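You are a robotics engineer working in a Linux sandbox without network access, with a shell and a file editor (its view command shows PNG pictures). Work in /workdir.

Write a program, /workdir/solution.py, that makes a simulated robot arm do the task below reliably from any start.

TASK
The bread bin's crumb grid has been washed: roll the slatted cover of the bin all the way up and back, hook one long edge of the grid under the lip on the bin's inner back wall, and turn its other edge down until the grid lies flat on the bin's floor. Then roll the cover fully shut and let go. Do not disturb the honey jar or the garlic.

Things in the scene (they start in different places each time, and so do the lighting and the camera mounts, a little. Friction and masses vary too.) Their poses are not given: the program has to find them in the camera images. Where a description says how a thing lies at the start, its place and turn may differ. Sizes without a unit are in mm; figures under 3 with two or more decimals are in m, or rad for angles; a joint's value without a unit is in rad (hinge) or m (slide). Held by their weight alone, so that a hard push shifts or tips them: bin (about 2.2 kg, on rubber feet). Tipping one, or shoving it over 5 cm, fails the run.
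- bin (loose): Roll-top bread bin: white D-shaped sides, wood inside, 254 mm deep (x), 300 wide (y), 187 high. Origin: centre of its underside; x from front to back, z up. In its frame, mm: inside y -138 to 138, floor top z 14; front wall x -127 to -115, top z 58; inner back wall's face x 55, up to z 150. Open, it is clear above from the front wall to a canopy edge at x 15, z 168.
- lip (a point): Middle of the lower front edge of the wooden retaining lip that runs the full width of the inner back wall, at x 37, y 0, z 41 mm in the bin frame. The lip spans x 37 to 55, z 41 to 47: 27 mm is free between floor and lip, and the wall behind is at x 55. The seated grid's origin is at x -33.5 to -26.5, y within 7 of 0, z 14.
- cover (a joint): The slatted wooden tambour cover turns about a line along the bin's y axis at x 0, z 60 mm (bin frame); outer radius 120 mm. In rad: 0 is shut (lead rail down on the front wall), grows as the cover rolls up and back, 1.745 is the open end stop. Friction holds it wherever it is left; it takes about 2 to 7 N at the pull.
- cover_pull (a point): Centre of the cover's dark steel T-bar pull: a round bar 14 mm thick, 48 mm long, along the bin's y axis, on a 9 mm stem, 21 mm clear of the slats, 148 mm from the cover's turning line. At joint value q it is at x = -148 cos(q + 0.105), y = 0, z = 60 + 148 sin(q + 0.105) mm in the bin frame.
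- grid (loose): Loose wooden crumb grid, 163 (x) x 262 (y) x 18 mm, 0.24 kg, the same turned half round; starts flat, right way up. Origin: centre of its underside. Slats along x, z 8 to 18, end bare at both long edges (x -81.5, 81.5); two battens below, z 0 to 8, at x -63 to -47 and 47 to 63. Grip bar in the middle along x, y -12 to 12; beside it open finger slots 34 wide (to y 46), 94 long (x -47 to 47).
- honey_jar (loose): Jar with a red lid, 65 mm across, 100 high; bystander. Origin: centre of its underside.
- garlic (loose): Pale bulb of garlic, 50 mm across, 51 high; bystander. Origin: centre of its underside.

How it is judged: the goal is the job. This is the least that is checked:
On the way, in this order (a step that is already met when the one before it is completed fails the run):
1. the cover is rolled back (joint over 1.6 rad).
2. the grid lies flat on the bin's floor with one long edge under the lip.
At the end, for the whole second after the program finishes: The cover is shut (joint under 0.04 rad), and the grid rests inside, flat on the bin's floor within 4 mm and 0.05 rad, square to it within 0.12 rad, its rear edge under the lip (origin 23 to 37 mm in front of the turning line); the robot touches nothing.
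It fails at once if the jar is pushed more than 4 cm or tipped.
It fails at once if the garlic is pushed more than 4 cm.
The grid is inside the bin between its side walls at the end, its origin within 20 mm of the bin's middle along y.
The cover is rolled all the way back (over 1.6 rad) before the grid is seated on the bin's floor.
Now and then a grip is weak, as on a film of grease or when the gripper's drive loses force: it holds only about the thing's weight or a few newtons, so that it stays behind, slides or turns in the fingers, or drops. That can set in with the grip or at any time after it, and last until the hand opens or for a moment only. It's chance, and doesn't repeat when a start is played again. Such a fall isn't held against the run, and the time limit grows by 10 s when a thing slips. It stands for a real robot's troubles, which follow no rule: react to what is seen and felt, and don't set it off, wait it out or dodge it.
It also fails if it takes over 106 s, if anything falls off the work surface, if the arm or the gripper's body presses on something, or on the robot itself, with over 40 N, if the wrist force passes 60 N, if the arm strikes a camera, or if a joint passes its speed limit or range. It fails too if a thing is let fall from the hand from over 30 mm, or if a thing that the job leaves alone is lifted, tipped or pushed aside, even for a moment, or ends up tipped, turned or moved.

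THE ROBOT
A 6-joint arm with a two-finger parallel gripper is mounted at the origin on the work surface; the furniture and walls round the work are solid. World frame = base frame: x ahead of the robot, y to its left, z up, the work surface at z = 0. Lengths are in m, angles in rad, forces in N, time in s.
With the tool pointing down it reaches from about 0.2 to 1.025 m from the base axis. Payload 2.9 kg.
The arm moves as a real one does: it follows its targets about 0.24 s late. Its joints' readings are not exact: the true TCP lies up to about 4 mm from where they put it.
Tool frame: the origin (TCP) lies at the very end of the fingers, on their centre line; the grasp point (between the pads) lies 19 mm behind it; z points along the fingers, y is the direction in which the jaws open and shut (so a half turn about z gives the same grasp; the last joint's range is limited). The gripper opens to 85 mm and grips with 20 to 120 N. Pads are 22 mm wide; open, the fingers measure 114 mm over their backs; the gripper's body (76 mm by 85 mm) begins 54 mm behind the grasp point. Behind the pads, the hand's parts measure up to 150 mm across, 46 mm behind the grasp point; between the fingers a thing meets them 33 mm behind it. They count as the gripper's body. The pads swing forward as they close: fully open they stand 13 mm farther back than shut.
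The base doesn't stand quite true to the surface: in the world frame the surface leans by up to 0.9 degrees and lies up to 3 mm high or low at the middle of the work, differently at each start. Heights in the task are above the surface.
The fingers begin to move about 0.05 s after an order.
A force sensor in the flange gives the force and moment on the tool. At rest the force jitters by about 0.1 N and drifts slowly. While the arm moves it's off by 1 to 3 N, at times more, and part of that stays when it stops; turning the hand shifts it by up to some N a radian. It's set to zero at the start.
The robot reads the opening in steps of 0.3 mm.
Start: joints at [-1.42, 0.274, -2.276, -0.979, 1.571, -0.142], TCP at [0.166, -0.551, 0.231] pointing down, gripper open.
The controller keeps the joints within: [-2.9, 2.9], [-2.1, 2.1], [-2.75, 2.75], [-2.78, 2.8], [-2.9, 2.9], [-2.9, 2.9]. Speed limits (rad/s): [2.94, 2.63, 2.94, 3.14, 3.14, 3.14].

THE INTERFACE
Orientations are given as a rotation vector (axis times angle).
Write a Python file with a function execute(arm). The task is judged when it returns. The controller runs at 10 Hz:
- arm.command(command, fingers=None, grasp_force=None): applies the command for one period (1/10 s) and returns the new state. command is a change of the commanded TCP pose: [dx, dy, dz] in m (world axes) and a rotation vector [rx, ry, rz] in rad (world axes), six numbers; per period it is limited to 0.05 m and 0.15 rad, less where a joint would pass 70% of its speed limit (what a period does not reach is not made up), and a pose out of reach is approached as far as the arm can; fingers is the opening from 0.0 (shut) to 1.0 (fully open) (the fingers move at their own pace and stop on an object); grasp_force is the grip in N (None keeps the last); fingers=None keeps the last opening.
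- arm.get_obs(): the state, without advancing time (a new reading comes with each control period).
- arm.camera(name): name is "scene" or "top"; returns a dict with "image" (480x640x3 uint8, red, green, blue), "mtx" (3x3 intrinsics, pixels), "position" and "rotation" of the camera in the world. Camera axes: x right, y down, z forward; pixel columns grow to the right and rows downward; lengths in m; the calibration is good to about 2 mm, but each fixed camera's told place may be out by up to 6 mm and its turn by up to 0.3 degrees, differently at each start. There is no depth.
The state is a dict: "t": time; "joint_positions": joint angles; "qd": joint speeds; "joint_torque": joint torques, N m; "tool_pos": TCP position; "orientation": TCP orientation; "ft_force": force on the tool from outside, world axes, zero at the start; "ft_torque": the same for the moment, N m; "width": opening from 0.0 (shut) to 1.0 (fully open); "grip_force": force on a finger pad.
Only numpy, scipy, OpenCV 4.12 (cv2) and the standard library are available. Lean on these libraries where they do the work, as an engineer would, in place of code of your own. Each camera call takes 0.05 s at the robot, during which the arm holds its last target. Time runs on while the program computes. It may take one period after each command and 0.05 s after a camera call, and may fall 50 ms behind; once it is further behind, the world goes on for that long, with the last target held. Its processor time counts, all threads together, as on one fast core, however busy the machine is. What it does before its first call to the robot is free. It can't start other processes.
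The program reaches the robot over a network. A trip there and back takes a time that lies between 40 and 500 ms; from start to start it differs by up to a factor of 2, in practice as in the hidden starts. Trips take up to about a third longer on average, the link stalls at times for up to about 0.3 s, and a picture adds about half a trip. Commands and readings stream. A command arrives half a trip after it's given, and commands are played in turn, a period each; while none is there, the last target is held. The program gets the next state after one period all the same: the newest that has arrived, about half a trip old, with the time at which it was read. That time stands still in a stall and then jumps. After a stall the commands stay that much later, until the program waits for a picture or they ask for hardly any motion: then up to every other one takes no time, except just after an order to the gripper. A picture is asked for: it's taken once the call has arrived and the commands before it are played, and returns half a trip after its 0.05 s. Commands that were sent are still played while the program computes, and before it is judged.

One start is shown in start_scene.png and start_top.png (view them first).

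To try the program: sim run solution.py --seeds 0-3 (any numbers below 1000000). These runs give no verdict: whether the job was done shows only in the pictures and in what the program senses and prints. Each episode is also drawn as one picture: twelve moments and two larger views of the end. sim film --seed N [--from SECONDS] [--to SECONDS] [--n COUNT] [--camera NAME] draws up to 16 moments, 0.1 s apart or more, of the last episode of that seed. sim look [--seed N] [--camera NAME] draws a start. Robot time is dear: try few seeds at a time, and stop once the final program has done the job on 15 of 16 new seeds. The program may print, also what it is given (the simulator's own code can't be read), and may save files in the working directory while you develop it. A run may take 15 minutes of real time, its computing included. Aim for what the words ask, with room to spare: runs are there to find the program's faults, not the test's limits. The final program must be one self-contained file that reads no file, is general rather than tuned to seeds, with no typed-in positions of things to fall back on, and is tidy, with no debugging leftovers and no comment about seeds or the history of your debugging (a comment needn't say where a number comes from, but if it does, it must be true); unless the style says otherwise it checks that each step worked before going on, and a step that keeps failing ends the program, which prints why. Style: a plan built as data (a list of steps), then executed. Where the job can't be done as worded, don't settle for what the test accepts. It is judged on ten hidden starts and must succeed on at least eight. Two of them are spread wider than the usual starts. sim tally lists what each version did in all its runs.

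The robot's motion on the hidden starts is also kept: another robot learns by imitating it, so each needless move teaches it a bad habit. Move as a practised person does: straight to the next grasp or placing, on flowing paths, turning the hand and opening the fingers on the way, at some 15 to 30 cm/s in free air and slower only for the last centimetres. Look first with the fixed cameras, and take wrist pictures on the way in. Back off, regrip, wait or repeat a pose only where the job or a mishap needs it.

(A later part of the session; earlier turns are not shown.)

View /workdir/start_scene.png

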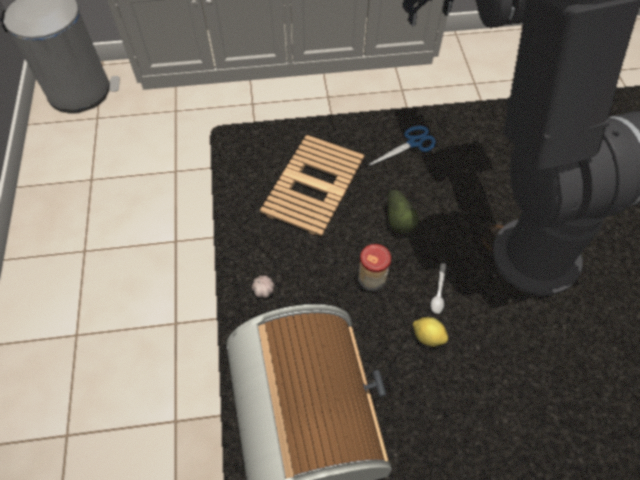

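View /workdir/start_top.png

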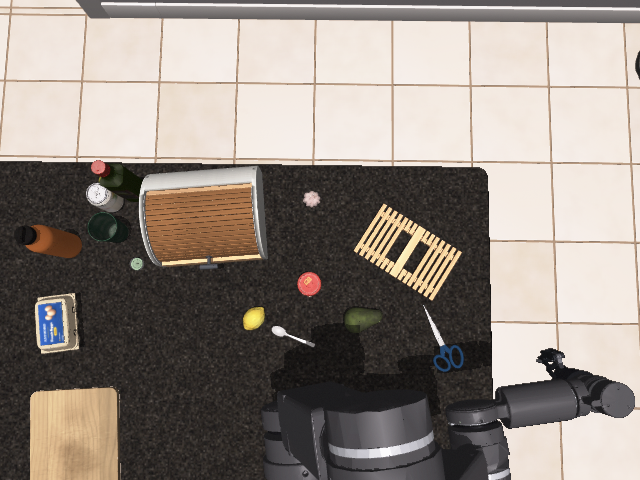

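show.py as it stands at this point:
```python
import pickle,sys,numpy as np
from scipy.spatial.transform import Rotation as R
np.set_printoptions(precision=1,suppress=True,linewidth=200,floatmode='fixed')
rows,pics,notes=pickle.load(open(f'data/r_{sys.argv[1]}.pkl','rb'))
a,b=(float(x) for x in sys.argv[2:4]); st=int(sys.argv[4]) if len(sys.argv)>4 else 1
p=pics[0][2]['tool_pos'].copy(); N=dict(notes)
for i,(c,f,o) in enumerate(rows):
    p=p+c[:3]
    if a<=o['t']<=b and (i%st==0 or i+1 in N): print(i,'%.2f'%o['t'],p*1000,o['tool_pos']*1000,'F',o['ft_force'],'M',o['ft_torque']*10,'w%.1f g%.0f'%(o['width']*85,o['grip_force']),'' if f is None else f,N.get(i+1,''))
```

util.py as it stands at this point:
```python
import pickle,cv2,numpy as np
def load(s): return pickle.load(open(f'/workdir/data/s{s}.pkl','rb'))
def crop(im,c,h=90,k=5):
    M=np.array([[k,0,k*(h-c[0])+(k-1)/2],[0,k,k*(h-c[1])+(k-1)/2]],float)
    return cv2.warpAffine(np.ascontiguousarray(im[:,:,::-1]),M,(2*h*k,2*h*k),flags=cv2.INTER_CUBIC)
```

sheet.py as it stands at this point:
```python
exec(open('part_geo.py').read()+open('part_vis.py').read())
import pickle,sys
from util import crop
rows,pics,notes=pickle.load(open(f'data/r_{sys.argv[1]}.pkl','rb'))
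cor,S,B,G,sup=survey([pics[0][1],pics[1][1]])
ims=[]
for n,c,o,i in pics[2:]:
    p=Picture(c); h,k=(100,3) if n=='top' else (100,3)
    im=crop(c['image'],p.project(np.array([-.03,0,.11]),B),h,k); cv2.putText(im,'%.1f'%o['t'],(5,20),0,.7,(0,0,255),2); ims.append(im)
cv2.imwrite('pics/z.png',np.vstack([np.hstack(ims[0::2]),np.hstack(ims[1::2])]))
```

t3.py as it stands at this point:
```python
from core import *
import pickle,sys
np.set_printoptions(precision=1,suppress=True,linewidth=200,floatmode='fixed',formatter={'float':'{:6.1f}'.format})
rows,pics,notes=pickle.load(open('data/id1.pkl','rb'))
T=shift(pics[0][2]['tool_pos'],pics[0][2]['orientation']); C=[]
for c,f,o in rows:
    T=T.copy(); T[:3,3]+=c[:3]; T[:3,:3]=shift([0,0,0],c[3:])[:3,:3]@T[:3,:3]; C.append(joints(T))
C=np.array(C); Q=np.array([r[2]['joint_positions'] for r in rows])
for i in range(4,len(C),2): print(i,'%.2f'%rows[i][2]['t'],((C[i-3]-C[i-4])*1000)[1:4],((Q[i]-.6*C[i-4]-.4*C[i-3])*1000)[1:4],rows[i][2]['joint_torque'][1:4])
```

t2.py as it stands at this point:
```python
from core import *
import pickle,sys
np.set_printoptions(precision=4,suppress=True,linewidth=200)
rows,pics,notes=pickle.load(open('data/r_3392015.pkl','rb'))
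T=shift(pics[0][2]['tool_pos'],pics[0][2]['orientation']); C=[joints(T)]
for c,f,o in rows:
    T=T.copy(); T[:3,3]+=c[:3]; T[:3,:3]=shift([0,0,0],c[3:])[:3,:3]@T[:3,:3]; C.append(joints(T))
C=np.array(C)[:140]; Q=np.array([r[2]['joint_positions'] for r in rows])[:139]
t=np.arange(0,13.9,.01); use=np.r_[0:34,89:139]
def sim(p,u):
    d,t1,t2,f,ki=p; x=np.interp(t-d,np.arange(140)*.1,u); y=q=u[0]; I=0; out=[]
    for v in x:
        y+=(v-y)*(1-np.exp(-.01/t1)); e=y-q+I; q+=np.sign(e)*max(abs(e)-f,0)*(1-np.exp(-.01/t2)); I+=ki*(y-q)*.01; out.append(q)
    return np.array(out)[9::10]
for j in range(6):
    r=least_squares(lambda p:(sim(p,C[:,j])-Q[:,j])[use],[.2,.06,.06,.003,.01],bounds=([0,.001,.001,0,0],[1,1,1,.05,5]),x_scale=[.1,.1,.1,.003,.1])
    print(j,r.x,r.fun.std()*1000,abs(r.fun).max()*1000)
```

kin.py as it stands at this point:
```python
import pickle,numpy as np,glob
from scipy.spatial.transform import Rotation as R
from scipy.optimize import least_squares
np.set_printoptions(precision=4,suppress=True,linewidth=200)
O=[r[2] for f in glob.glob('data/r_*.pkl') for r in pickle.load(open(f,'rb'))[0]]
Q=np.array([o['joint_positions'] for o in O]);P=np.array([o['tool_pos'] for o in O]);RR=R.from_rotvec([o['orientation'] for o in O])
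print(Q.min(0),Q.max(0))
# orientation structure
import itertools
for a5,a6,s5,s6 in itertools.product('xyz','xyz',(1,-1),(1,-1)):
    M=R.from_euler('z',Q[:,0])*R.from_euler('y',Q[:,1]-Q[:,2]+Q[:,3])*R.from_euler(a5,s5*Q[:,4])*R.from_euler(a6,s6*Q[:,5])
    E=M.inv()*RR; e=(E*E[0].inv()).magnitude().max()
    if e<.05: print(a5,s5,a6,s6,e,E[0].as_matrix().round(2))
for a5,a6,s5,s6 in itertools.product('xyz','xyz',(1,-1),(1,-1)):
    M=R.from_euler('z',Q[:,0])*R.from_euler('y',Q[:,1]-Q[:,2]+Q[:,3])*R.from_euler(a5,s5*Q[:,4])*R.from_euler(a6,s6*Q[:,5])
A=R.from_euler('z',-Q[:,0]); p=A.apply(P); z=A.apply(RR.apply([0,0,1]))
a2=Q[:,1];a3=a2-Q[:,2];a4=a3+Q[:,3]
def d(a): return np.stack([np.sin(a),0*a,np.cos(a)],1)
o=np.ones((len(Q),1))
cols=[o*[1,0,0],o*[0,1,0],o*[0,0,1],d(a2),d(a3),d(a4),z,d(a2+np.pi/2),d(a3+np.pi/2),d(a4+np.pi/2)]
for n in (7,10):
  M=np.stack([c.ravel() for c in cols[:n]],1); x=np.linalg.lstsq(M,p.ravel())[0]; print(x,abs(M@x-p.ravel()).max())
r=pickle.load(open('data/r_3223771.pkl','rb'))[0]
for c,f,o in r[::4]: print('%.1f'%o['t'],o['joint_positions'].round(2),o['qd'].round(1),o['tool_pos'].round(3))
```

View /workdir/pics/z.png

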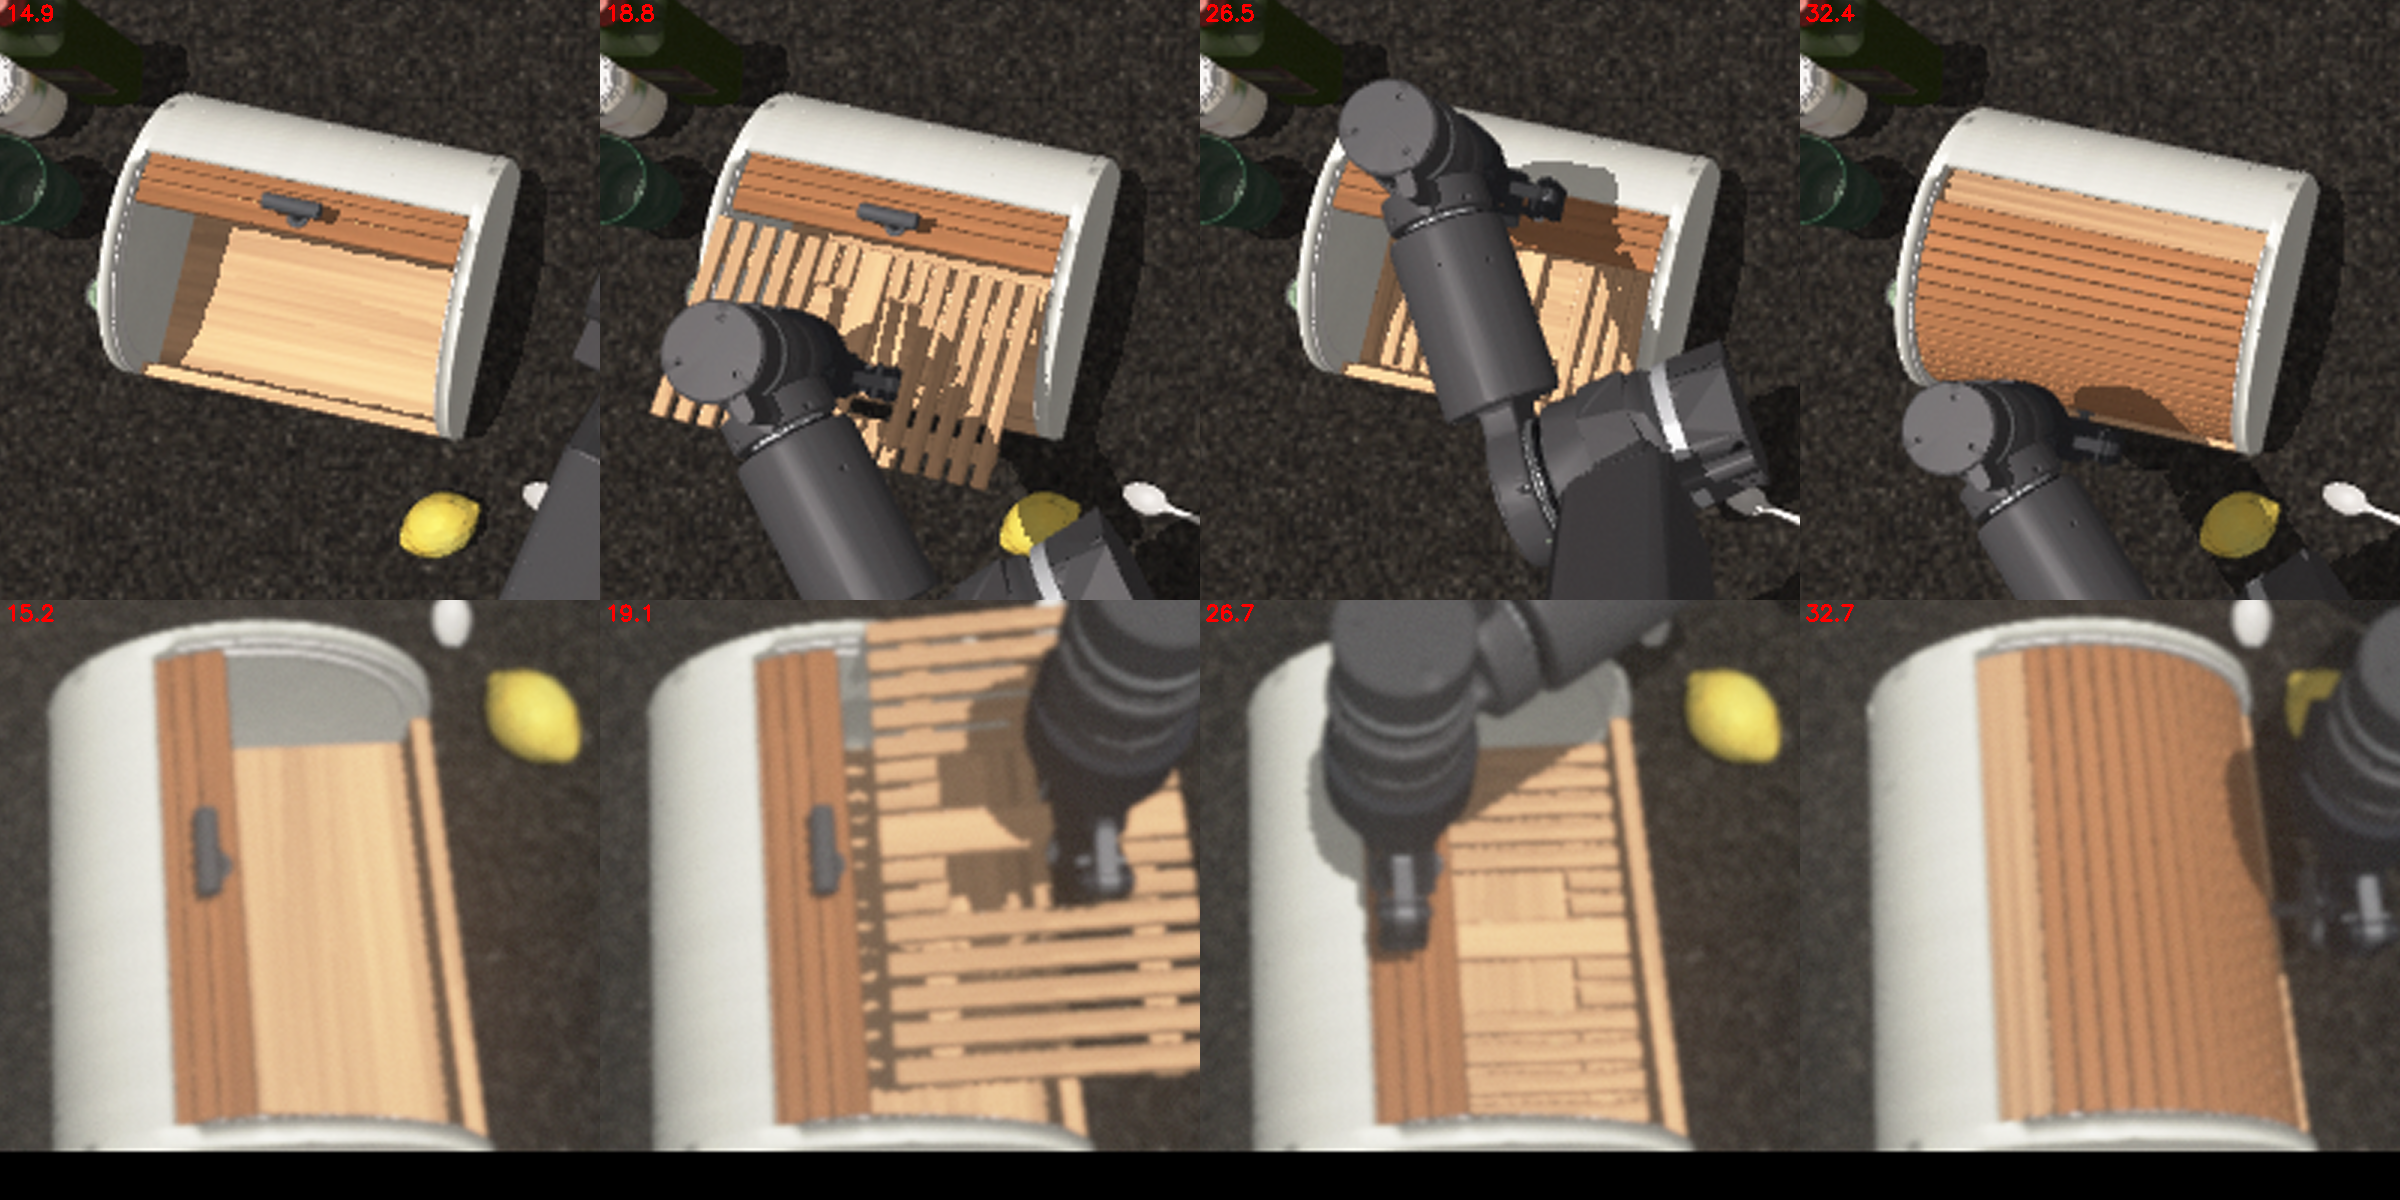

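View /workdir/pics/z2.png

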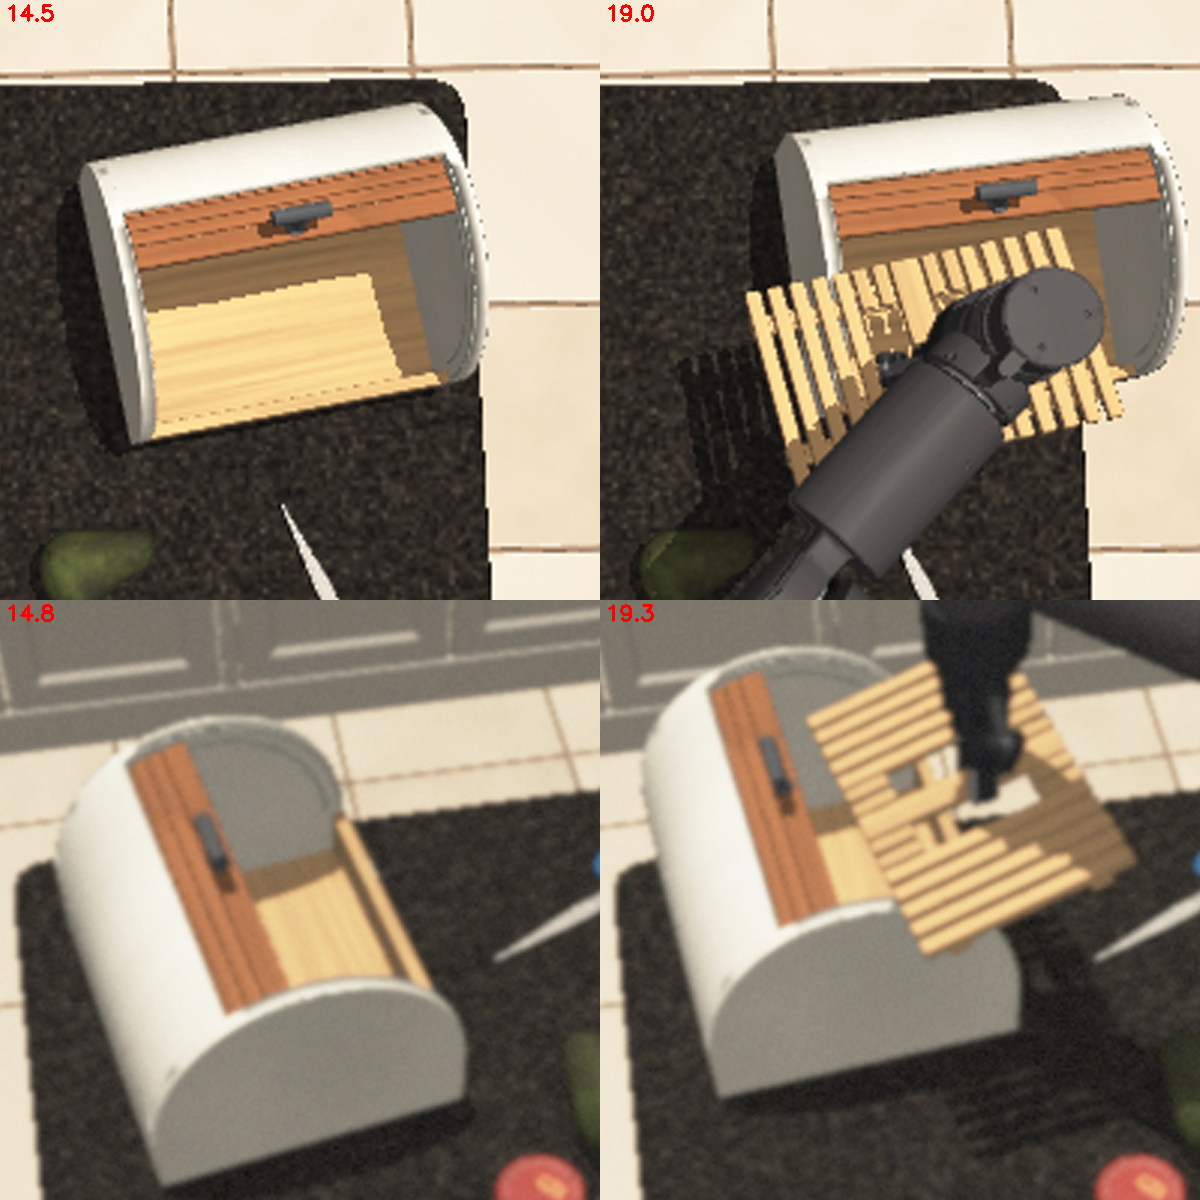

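```bash
cd /workdir; python3 show.py 3392015 9 19 2 | cut -c1-110; sim film --seed 1 --from 8 --to 19 --n 12; cat > t2.py <<'E'
exec(open('part_geo.py').read())
import pickle,sys
np.set_printoptions(precision=4,suppress=True,linewidth=200)
def load(f,n):
    rows,pics,notes=pickle.load(open(f,'rb')); rows=rows[:n]
    o=pics[0][2]; T=shift(o['tool_pos'],o['orientation']); C=[joints(T)]
    for c,f,o in rows:
        T=T.copy(); T[:3,3]+=c[:3]; T[:3,:3]=shift([0,0,0],c[3:])[:3,:3]@T[:3,:3]; C.append(joints(T))
    return np.array(C),np.array([r[2]['joint_positions'] for r in rows]),np.array([r[2]['grip_force'] for r in rows]),np.array([r[2]['t'] for r in rows])
D=[load('data/id1.pkl',400),load('data/r_3392015.pkl',132),load('data/r_3223771.pkl',136)]
dt=.02
def sim(p,C,d,mode):
    t1,t2,f,Ti,I0,v0=p[0:6],p[6:12],p[12:18],p[18:24],p[24:30],p[30]
    t=np.arange(1,(len(C)-1)*5+1)*dt
    x=np.stack([np.interp(t-d,np.arange(len(C))*.1,c) for c in C.T],1); y=C[0].copy();q=y.copy();I=I0.copy();out=[]
    a1,a2=1-np.exp(-dt/t1),1-np.exp(-dt/t2)
    for v in x:
        dy=(v-y)*a1; y=y+dy; e=y-q; u=e+I; q=q+np.sign(u)*np.maximum(abs(u)-f,0)*a2
        sp={0:abs(dy).max(),1:norm(dy),2:abs(dy)}[mode]/dt
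        I=I+e*dt/Ti/(1+(sp/v0)**p[31]); out.append(q)
    return np.array(out)[4::5]
for mode in (0,2):
    def res(p):
        r=[]
        for k,(C,Q,g,t) in enumerate(D):
            ok=(np.convolve(g>0,np.ones(9),'same')==0)&(abs(t-t[0]-.1*np.arange(len(t))-np.median(t-t[0]-.1*np.arange(len(t))))<.02)
            r.append(((sim(p,C,p[32+k],mode)-Q)[ok]).ravel()*1000)
        return np.concatenate(r)
    p0=np.r_[[.1]*6,[.03]*6,[.002,.005,.004,.003,.002,.002],[.35]*6,[0,-.003,-.002,0,0,0],.25,4,.22,.24,.24]
    lo=np.r_[[.005]*12,[0]*6,[.03]*6,[-.02]*6,.01,1,0,0,0]
    r=least_squares(res,p0,bounds=(lo,np.inf),x_scale=np.maximum(abs(p0),.002),loss='soft_l1',max_nfev=25,diff_step=None)
    print(mode,r.cost,r.fun.reshape(-1,6).std(0)); print(r.x[:30].reshape(5,6),r.x[30:])
E
time OMP_NUM_THREADS=1 python3 t2.py
```

View /workdir/pics/part_1_0.png

```text
82 9.07 [ 579.4 -298.2  184.4] [ 580.8 -298.5  186.8] F [ 1.7  9.0 -0.1] M [ 0.7 -0.2  1.5] w60.9 g0  released
84 9.27 [ 579.4 -298.2  196.3] [ 580.2 -298.1  185.4] F [2.0 8.8 0.2] M [ 0.5 -0.2  1.4] w61.9 g0  
86 9.47 [ 579.4 -295.9  228.9] [ 578.5 -297.0  183.3] F [ 2.0  8.9 -0.3] M [ 0.5 -0.3  1.5] w61.9 g0  
88 9.67 [ 578.9 -272.0  244.2] [ 578.1 -296.7  197.5] F [ 2.4  8.3 -0.9] M [ 0.3 -0.4  1.5] w61.4 g0  
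90 9.87 [ 578.0 -223.5  243.9] [ 579.2 -293.3  229.3] F [ 1.7  8.2 -0.5] M [0.3 0.2 1.4] w43.9 g0  
92 10.07 [ 577.0 -169.3  243.5] [ 581.4 -264.2  244.8] F [2.7 8.2 0.4] M [-0.0 -0.2  1.5] w43.9 g0  
94 10.27 [ 576.0 -115.2  243.2] [ 577.5 -212.6  241.8] F [2.3 8.2 1.0] M [ 0.5 -0.0  1.5] w43.9 g0  
96 10.47 [575.0 -61.0 242.8] [ 576.9 -159.7  242.3] F [1.6 8.9 0.3] M [0.3 0.0 1.7] w43.9 g0  
98 10.67 [574.0  -6.9 242.4] [ 575.7 -105.8  241.9] F [0.5 9.3 0.4] M [0.3 0.1 1.6] w43.9 g0  
100 10.87 [573.0  47.2 242.0] [574.5 -51.8 241.6] F [-0.4  9.6  0.7] M [0.2 0.1 1.6] w43.9 g0  
102 11.07 [572.0 101.4 241.7] [573.4   2.1 241.8] F [-0.6  9.8  1.1] M [0.1 0.3 1.7] w43.9 g0  
104 11.27 [571.0 155.5 241.3] [573.0  56.0 246.2] F [0.6 9.8 0.8] M [0.0 0.4 1.6] w43.9 g0  
106 11.47 [570.0 209.7 240.9] [570.6 109.9 246.1] F [0.9 9.6 0.2] M [0.0 0.3 1.6] w43.9 g0  
108 11.67 [569.0 263.5 236.6] [565.8 163.4 242.3] F [-1.3  8.9  0.3] M [-0.2  0.6  1.6] w43.9 g0  
110 11.87 [568.1 308.6 215.6] [565.6 217.1 242.5] F [-1.3 10.2  1.7] M [-0.2  0.7  1.7] w43.9 g0  
112 12.07 [567.7 331.2 183.8] [565.2 269.3 235.7] F [-0.5 10.8  1.0] M [-0.1  0.5  1.7] w43.9 g0  
114 12.27 [567.6 339.2 145.1] [564.4 308.8 213.8] F [-1.1 11.4  1.0] M [-0.1  0.7  1.9] w43.9 g0  
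116 12.47 [567.6 339.5 105.3] [564.0 330.2 181.3] F [-1.5 11.1  2.1] M [-0.2  0.7  1.8] w43.9 g0  
118 12.67 [567.6 339.5  65.5] [564.0 337.9 143.1] F [-1.0 10.5  2.5] M [-0.4  0.7  1.7] w43.9 g0  
120 12.87 [567.6 339.5  35.2] [564.3 339.3 103.7] F [-0.8 10.4  1.0] M [-0.5  0.7  1.9] w43.9 g0  
122 13.07 [567.6 339.5  23.6] [564.4 339.5  65.3] F [-1.3 10.6  1.2] M [-0.5  0.7  1.7] w43.9 g0  
124 13.27 [567.6 339.5  13.7] [564.1 339.4  38.8] F [-0.8 11.1  1.0] M [-0.6  0.7  1.7] w43.9 g0  
126 13.47 [567.6 339.5   5.8] [566.6 340.4  25.4] F [-1.2 10.2  1.7] M [-0.5  0.7  1.8] w43.9 g0  
128 13.67 [567.6 339.5   5.8] [566.7 340.5  13.6] F [-0.7 10.6  1.2] M [-0.4  0.7  1.8] w43.9 g0  
130 13.87 [567.6 339.5   5.8] [566.5 340.4   7.1] F [-1.0 10.8  0.8] M [-0.5  0.8  1.9] w43.9 g0  at grid
132 14.07 [567.6 339.5   5.8] [566.9 340.6   7.0] F [-1.4 10.6  1.2] M [-0.4  0.8  1.7] w43.4 g0  
134 14.27 [567.6 339.5   5.8] [567.8 339.8   7.2] F [-1.4 10.8 -0.4] M [-1.0  1.3  2.0] w22.9 g40  gripped
136 14.98 [567.6 339.5  17.5] [568.0 339.5   7.1] F [-5.9  9.0 18.2] M [-0.4  4.9  2.6] w22.9 g42  
138 15.18 [567.6 339.5  52.3] [568.0 339.5   7.1] F [-5.1  9.5 13.0] M [-0.1  4.4  2.5] w22.9 g41  
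140 15.38 [567.6 339.5 105.8] [567.8 339.4  19.4] F [-0.7  9.7 -2.2] M [-1.5  1.8  1.7] w22.9 g39  
142 15.58 [566.2 332.2 160.0] [568.6 339.7  59.4] F [-1.9  9.9 -2.6] M [-1.3  1.8  1.8] w22.9 g39  
144 15.78 [560.2 300.6 201.4] [569.7 339.1 112.1] F [-1.1 10.9 -2.7] M [-1.0  1.6  1.9] w22.9 g39  
146 15.98 [550.7 251.0 218.6] [568.4 326.4 165.1] F [-1.0 10.7 -0.9] M [-0.5  1.5  1.9] w22.9 g39  
148 16.18 [540.7 198.3 220.3] [562.4 291.8 203.1] F [-2.1 11.8 -0.6] M [-0.8  1.5  1.9] w22.9 g39  
150 16.38 [530.7 145.6 220.4] [553.2 243.0 218.5] F [-0.5 10.8 -0.9] M [-0.9  1.5  1.7] w22.9 g39  
152 16.58 [520.6  92.9 220.5] [542.9 190.6 220.6] F [-0.8 10.4 -1.9] M [-0.7  1.3  1.8] w22.9 g39  
154 16.78 [510.6  40.2 220.6] [532.8 138.0 220.9] F [-0.4 10.5 -1.9] M [-0.7  1.2  1.7] w22.9 g39  
156 16.98 [500.6 -12.5 220.7] [522.9  85.6 221.2] F [-0.6  9.9 -0.6] M [-0.5  1.2  1.7] w22.9 g39  
158 17.18 [490.5 -65.3 220.8] [513.0  32.7 221.4] F [ 0.5 10.8 -2.4] M [-0.3  1.1  1.7] w22.9 g39  
160 17.38 [ 480.5 -118.0  220.9] [503.1 -20.2 221.6] F [ 0.2  9.5 -3.3] M [-0.2  1.0  1.7] w22.9 g39  
162 17.58 [ 470.5 -170.7  221.0] [491.8 -72.7 220.7] F [ 1.2 10.0 -2.0] M [-0.2  0.5  1.6] w22.9 g39  
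164 17.78 [ 460.4 -223.4  221.1] [ 478.2 -123.7  217.8] F [ 1.2  9.9 -2.3] M [0.1 0.6 1.7] w22.9 g39  
166 17.98 [ 450.7 -274.6  221.2] [ 469.4 -176.0  220.5] F [-0.6 26.1 -0.8] M [36.2  4.1 18.9] w22.9 g50  
168 18.18 [ 444.3 -307.9  221.3] [ 460.1 -227.8  223.7] F [ 1.8 13.9 -1.6] M [ 8.5 -0.1  5.0] w22.9 g42  
170 18.38 [ 442.2 -319.0  221.3] [ 451.0 -276.2  224.2] F [ 1.7  8.2 -2.0] M [-0.4  0.6  1.5] w22.6 g42  
172 18.58 [ 442.2 -319.0  221.3] [ 445.1 -306.7  223.4] F [ 1.6  8.4 -2.7] M [-0.4  0.2  1.6] w22.6 g42  
174 18.78 [ 442.2 -319.0  221.3] [ 442.9 -316.5  221.9] F [ 1.6  8.8 -2.5] M [0.2 0.1 1.5] w22.6 g42  look
picture: /workdir/pics/part_1_1.png
0 968.8179069701073 [0.9832 1.5796 0.8217 1.1607 0.7463 0.8057]
[[ 0.1222  0.1288  0.123   0.1287  0.125   0.1306]
 [ 0.0168  0.005   0.0165  0.005   0.005   0.005 ]
 [ 0.0011  0.0065  0.0046  0.0026  0.0049  0.0044]
 [ 0.662   0.2773  0.2451  0.3896  0.0871  0.3616]
 [-0.0009 -0.0048  0.0017 -0.002  -0.0002 -0.0014]] [ 0.3029 10.3832  0.2563  0.2531  0.2389]
2 2109.6930606136675 [1.015  2.6673 2.7809 1.7568 1.8576 1.0255]
[[ 0.1067  0.1172  0.1248  0.1282  0.102   0.1261]
 [ 0.026   0.0277  0.005   0.005   0.0107  0.005 ]
 [ 0.0014  0.0047  0.0039  0.002   0.0065  0.0047]
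 [ 0.748   0.2408  0.3402  0.3406  0.8503  0.5613]
 [-0.0014 -0.0017 -0.0013 -0.0009 -0.0013 -0.0042]] [0.0382 1.4693 0.2487 0.2555 0.2437]

real	0m57.997s
user	0m57.897s
sys	0m0.072s
```

```text
The path /workdir/pics/part_1_0.png does not exist. Please provide a valid path.
```

View /workdir/pics/part_1_1.png

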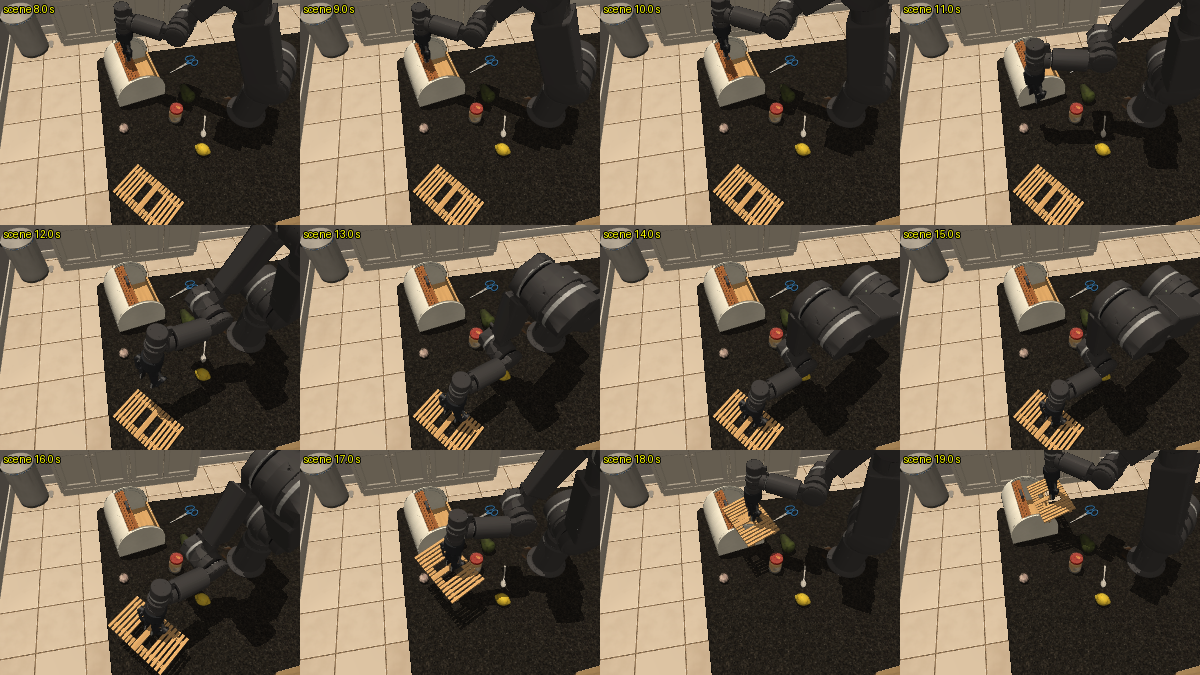

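```bash
cd /workdir; cat > t5.py <<'E'
exec(open('part_geo.py').read()+open('part_vis.py').read())
import pickle,sys
from util import crop
np.set_printoptions(precision=1,suppress=True,linewidth=200)
out=[]
for tag in sys.argv[1:]:
    rows,pics,notes=pickle.load(open(f'data/r_{tag}.pkl','rb'))
    cor,S,B,G,sup=survey([pics[0][1],pics[1][1]])
    p=[Picture(pics[4+k][1],cor[k]) for k in(0,1)]; o=pics[5][2]; T=shift(o['tool_pos'],o['orientation'])
    G0=T@inv(frame([-.012,0,.0075],pitch=-.2)@DOWN)
    for use in([0],[1],[0,1]):
        x=None
        for m,re in((grid_outline,(4,3)),(grid_edges,(2,1.5,1.5))):
            x,n=adjust([(p[k],m) for k in use],lambda x:[G0@shift(x[:3],x[3:])]*len(use),[.005]*3+[.01,.05,.01],re,x)
        print(tag,use,x*1000,n)
    Gf=G0@shift(x[:3],x[3:]); ims=[]
    for k in(0,1):
        c=p[k].project(np.zeros(3),Gf); im=crop(pics[4+k][1]['image'],c,100,4)
        pts,pix,nr=find_edges(p[k],Gf,grid_edges,1.5); miss=((p[k].project(pts,Gf)-pix)*nr).sum(1)
        for q in (p[k].project(grid_edges(0)[:,:3],Gf)-c+100)*4+1.5: cv2.circle(im,tuple(np.round(q).astype(int)),2,(255,0,0),-1)
        for q,m in zip((pix-c+100)*4+1.5,miss): cv2.circle(im,tuple(np.round(q).astype(int)),2,(0,200,0) if abs(m)<.6 else (0,0,255),-1)
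        ims.append(im)
    out.append(np.hstack(ims))
cv2.imwrite('pics/z.png',np.vstack(out))
E
python3 t5.py 3223771 3392015
```

View /workdir/pics/z.png

```text
3223771 [0] [  3.5  -0.5   3.8   6.5 -69.5  -6.7] [64]
3223771 [1] [  3.2  -0.2  -0.6  12.9 -31.9 -16.4] [83]
3223771 [0, 1] [  3.8   0.5   0.9  18.7 -54.2 -11.8] [67, 81]
3392015 [0] [ 0.1  5.  -2.9 -6.9 46.8 19.9] [65]
3392015 [1] [-0.9  3.6 -6.3  8.4 13.3 26.2] [83]
3392015 [0, 1] [-0.1  5.3 -4.3  8.5 12.6 28.9] [62, 82]
```

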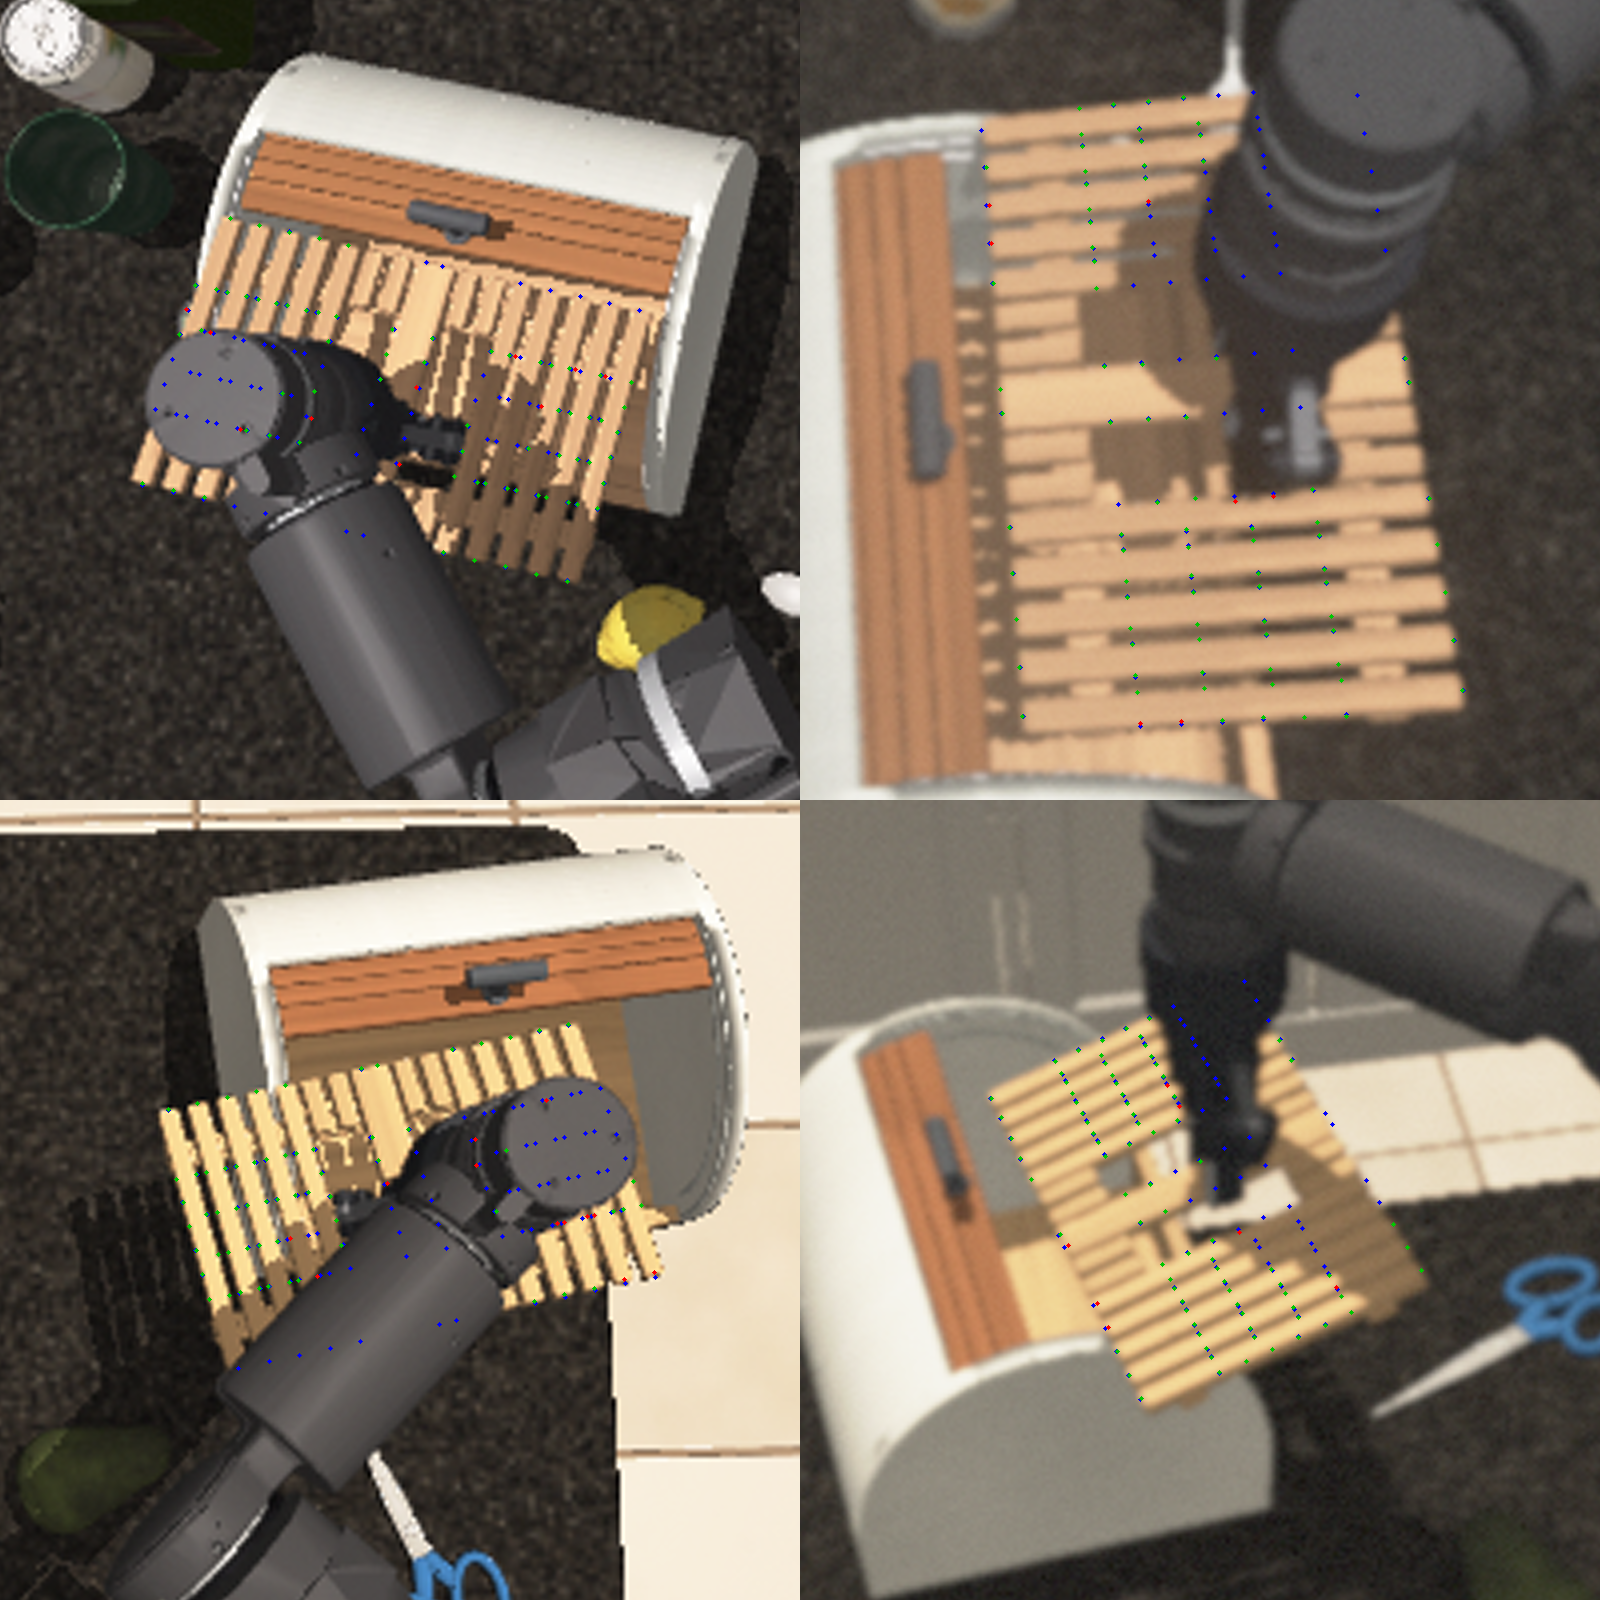

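```bash
cd /workdir; cat > t6.py <<'E'
exec(open('part_geo.py').read()+open('part_vis.py').read())
from util import load
import pickle
np.set_printoptions(precision=2,suppress=True,linewidth=200)
R=[]
for s in range(24):
    d=load(s); R.append((d,survey([d['top'],d['scene']])))
for gam in(1,1.5,2.2):
  for k,n in enumerate(('top','scene')):
    st=[]
    for d,(cor,S,B,G,sup) in R:
        p=Picture(d[n],cor[k]); p.channels=(255*(p.channels[0]/255)**gam,p.channels[1]); row=[]
        for m in(lambda e:grid_outline(e)[np.r_[0:18,30:48]],lambda e:grid_outline(e)[np.r_[18:30,48:60]],lambda e:grid_edges(e)[60:],body_edges):
            a,b,c=find_edges(p,G if m is not body_edges else B,m,1.5); row.append(np.median(((p.project(a,G if m is not body_edges else B)-b)*c).sum(1)))
        st.append(row)
    print(gam,n,np.mean(st,0),np.std(st,0))
E
python3 t6.py
```

```text
1 top [0.12 0.11 0.15 0.05] [0.04 0.05 0.03 0.05]
1 scene [-0.3  -0.2   0.14 -0.04] [0.15 0.08 0.13 0.05]
1.5 top [0.17 0.16 0.2  0.1 ] [0.04 0.04 0.03 0.05]
1.5 scene [-0.07  0.02  0.24  0.12] [0.21 0.13 0.09 0.04]
2.2 top [0.23 0.22 0.25 0.15] [0.03 0.05 0.03 0.05]
2.2 scene [0.19 0.27 0.37 0.34] [0.21 0.14 0.05 0.06]
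```

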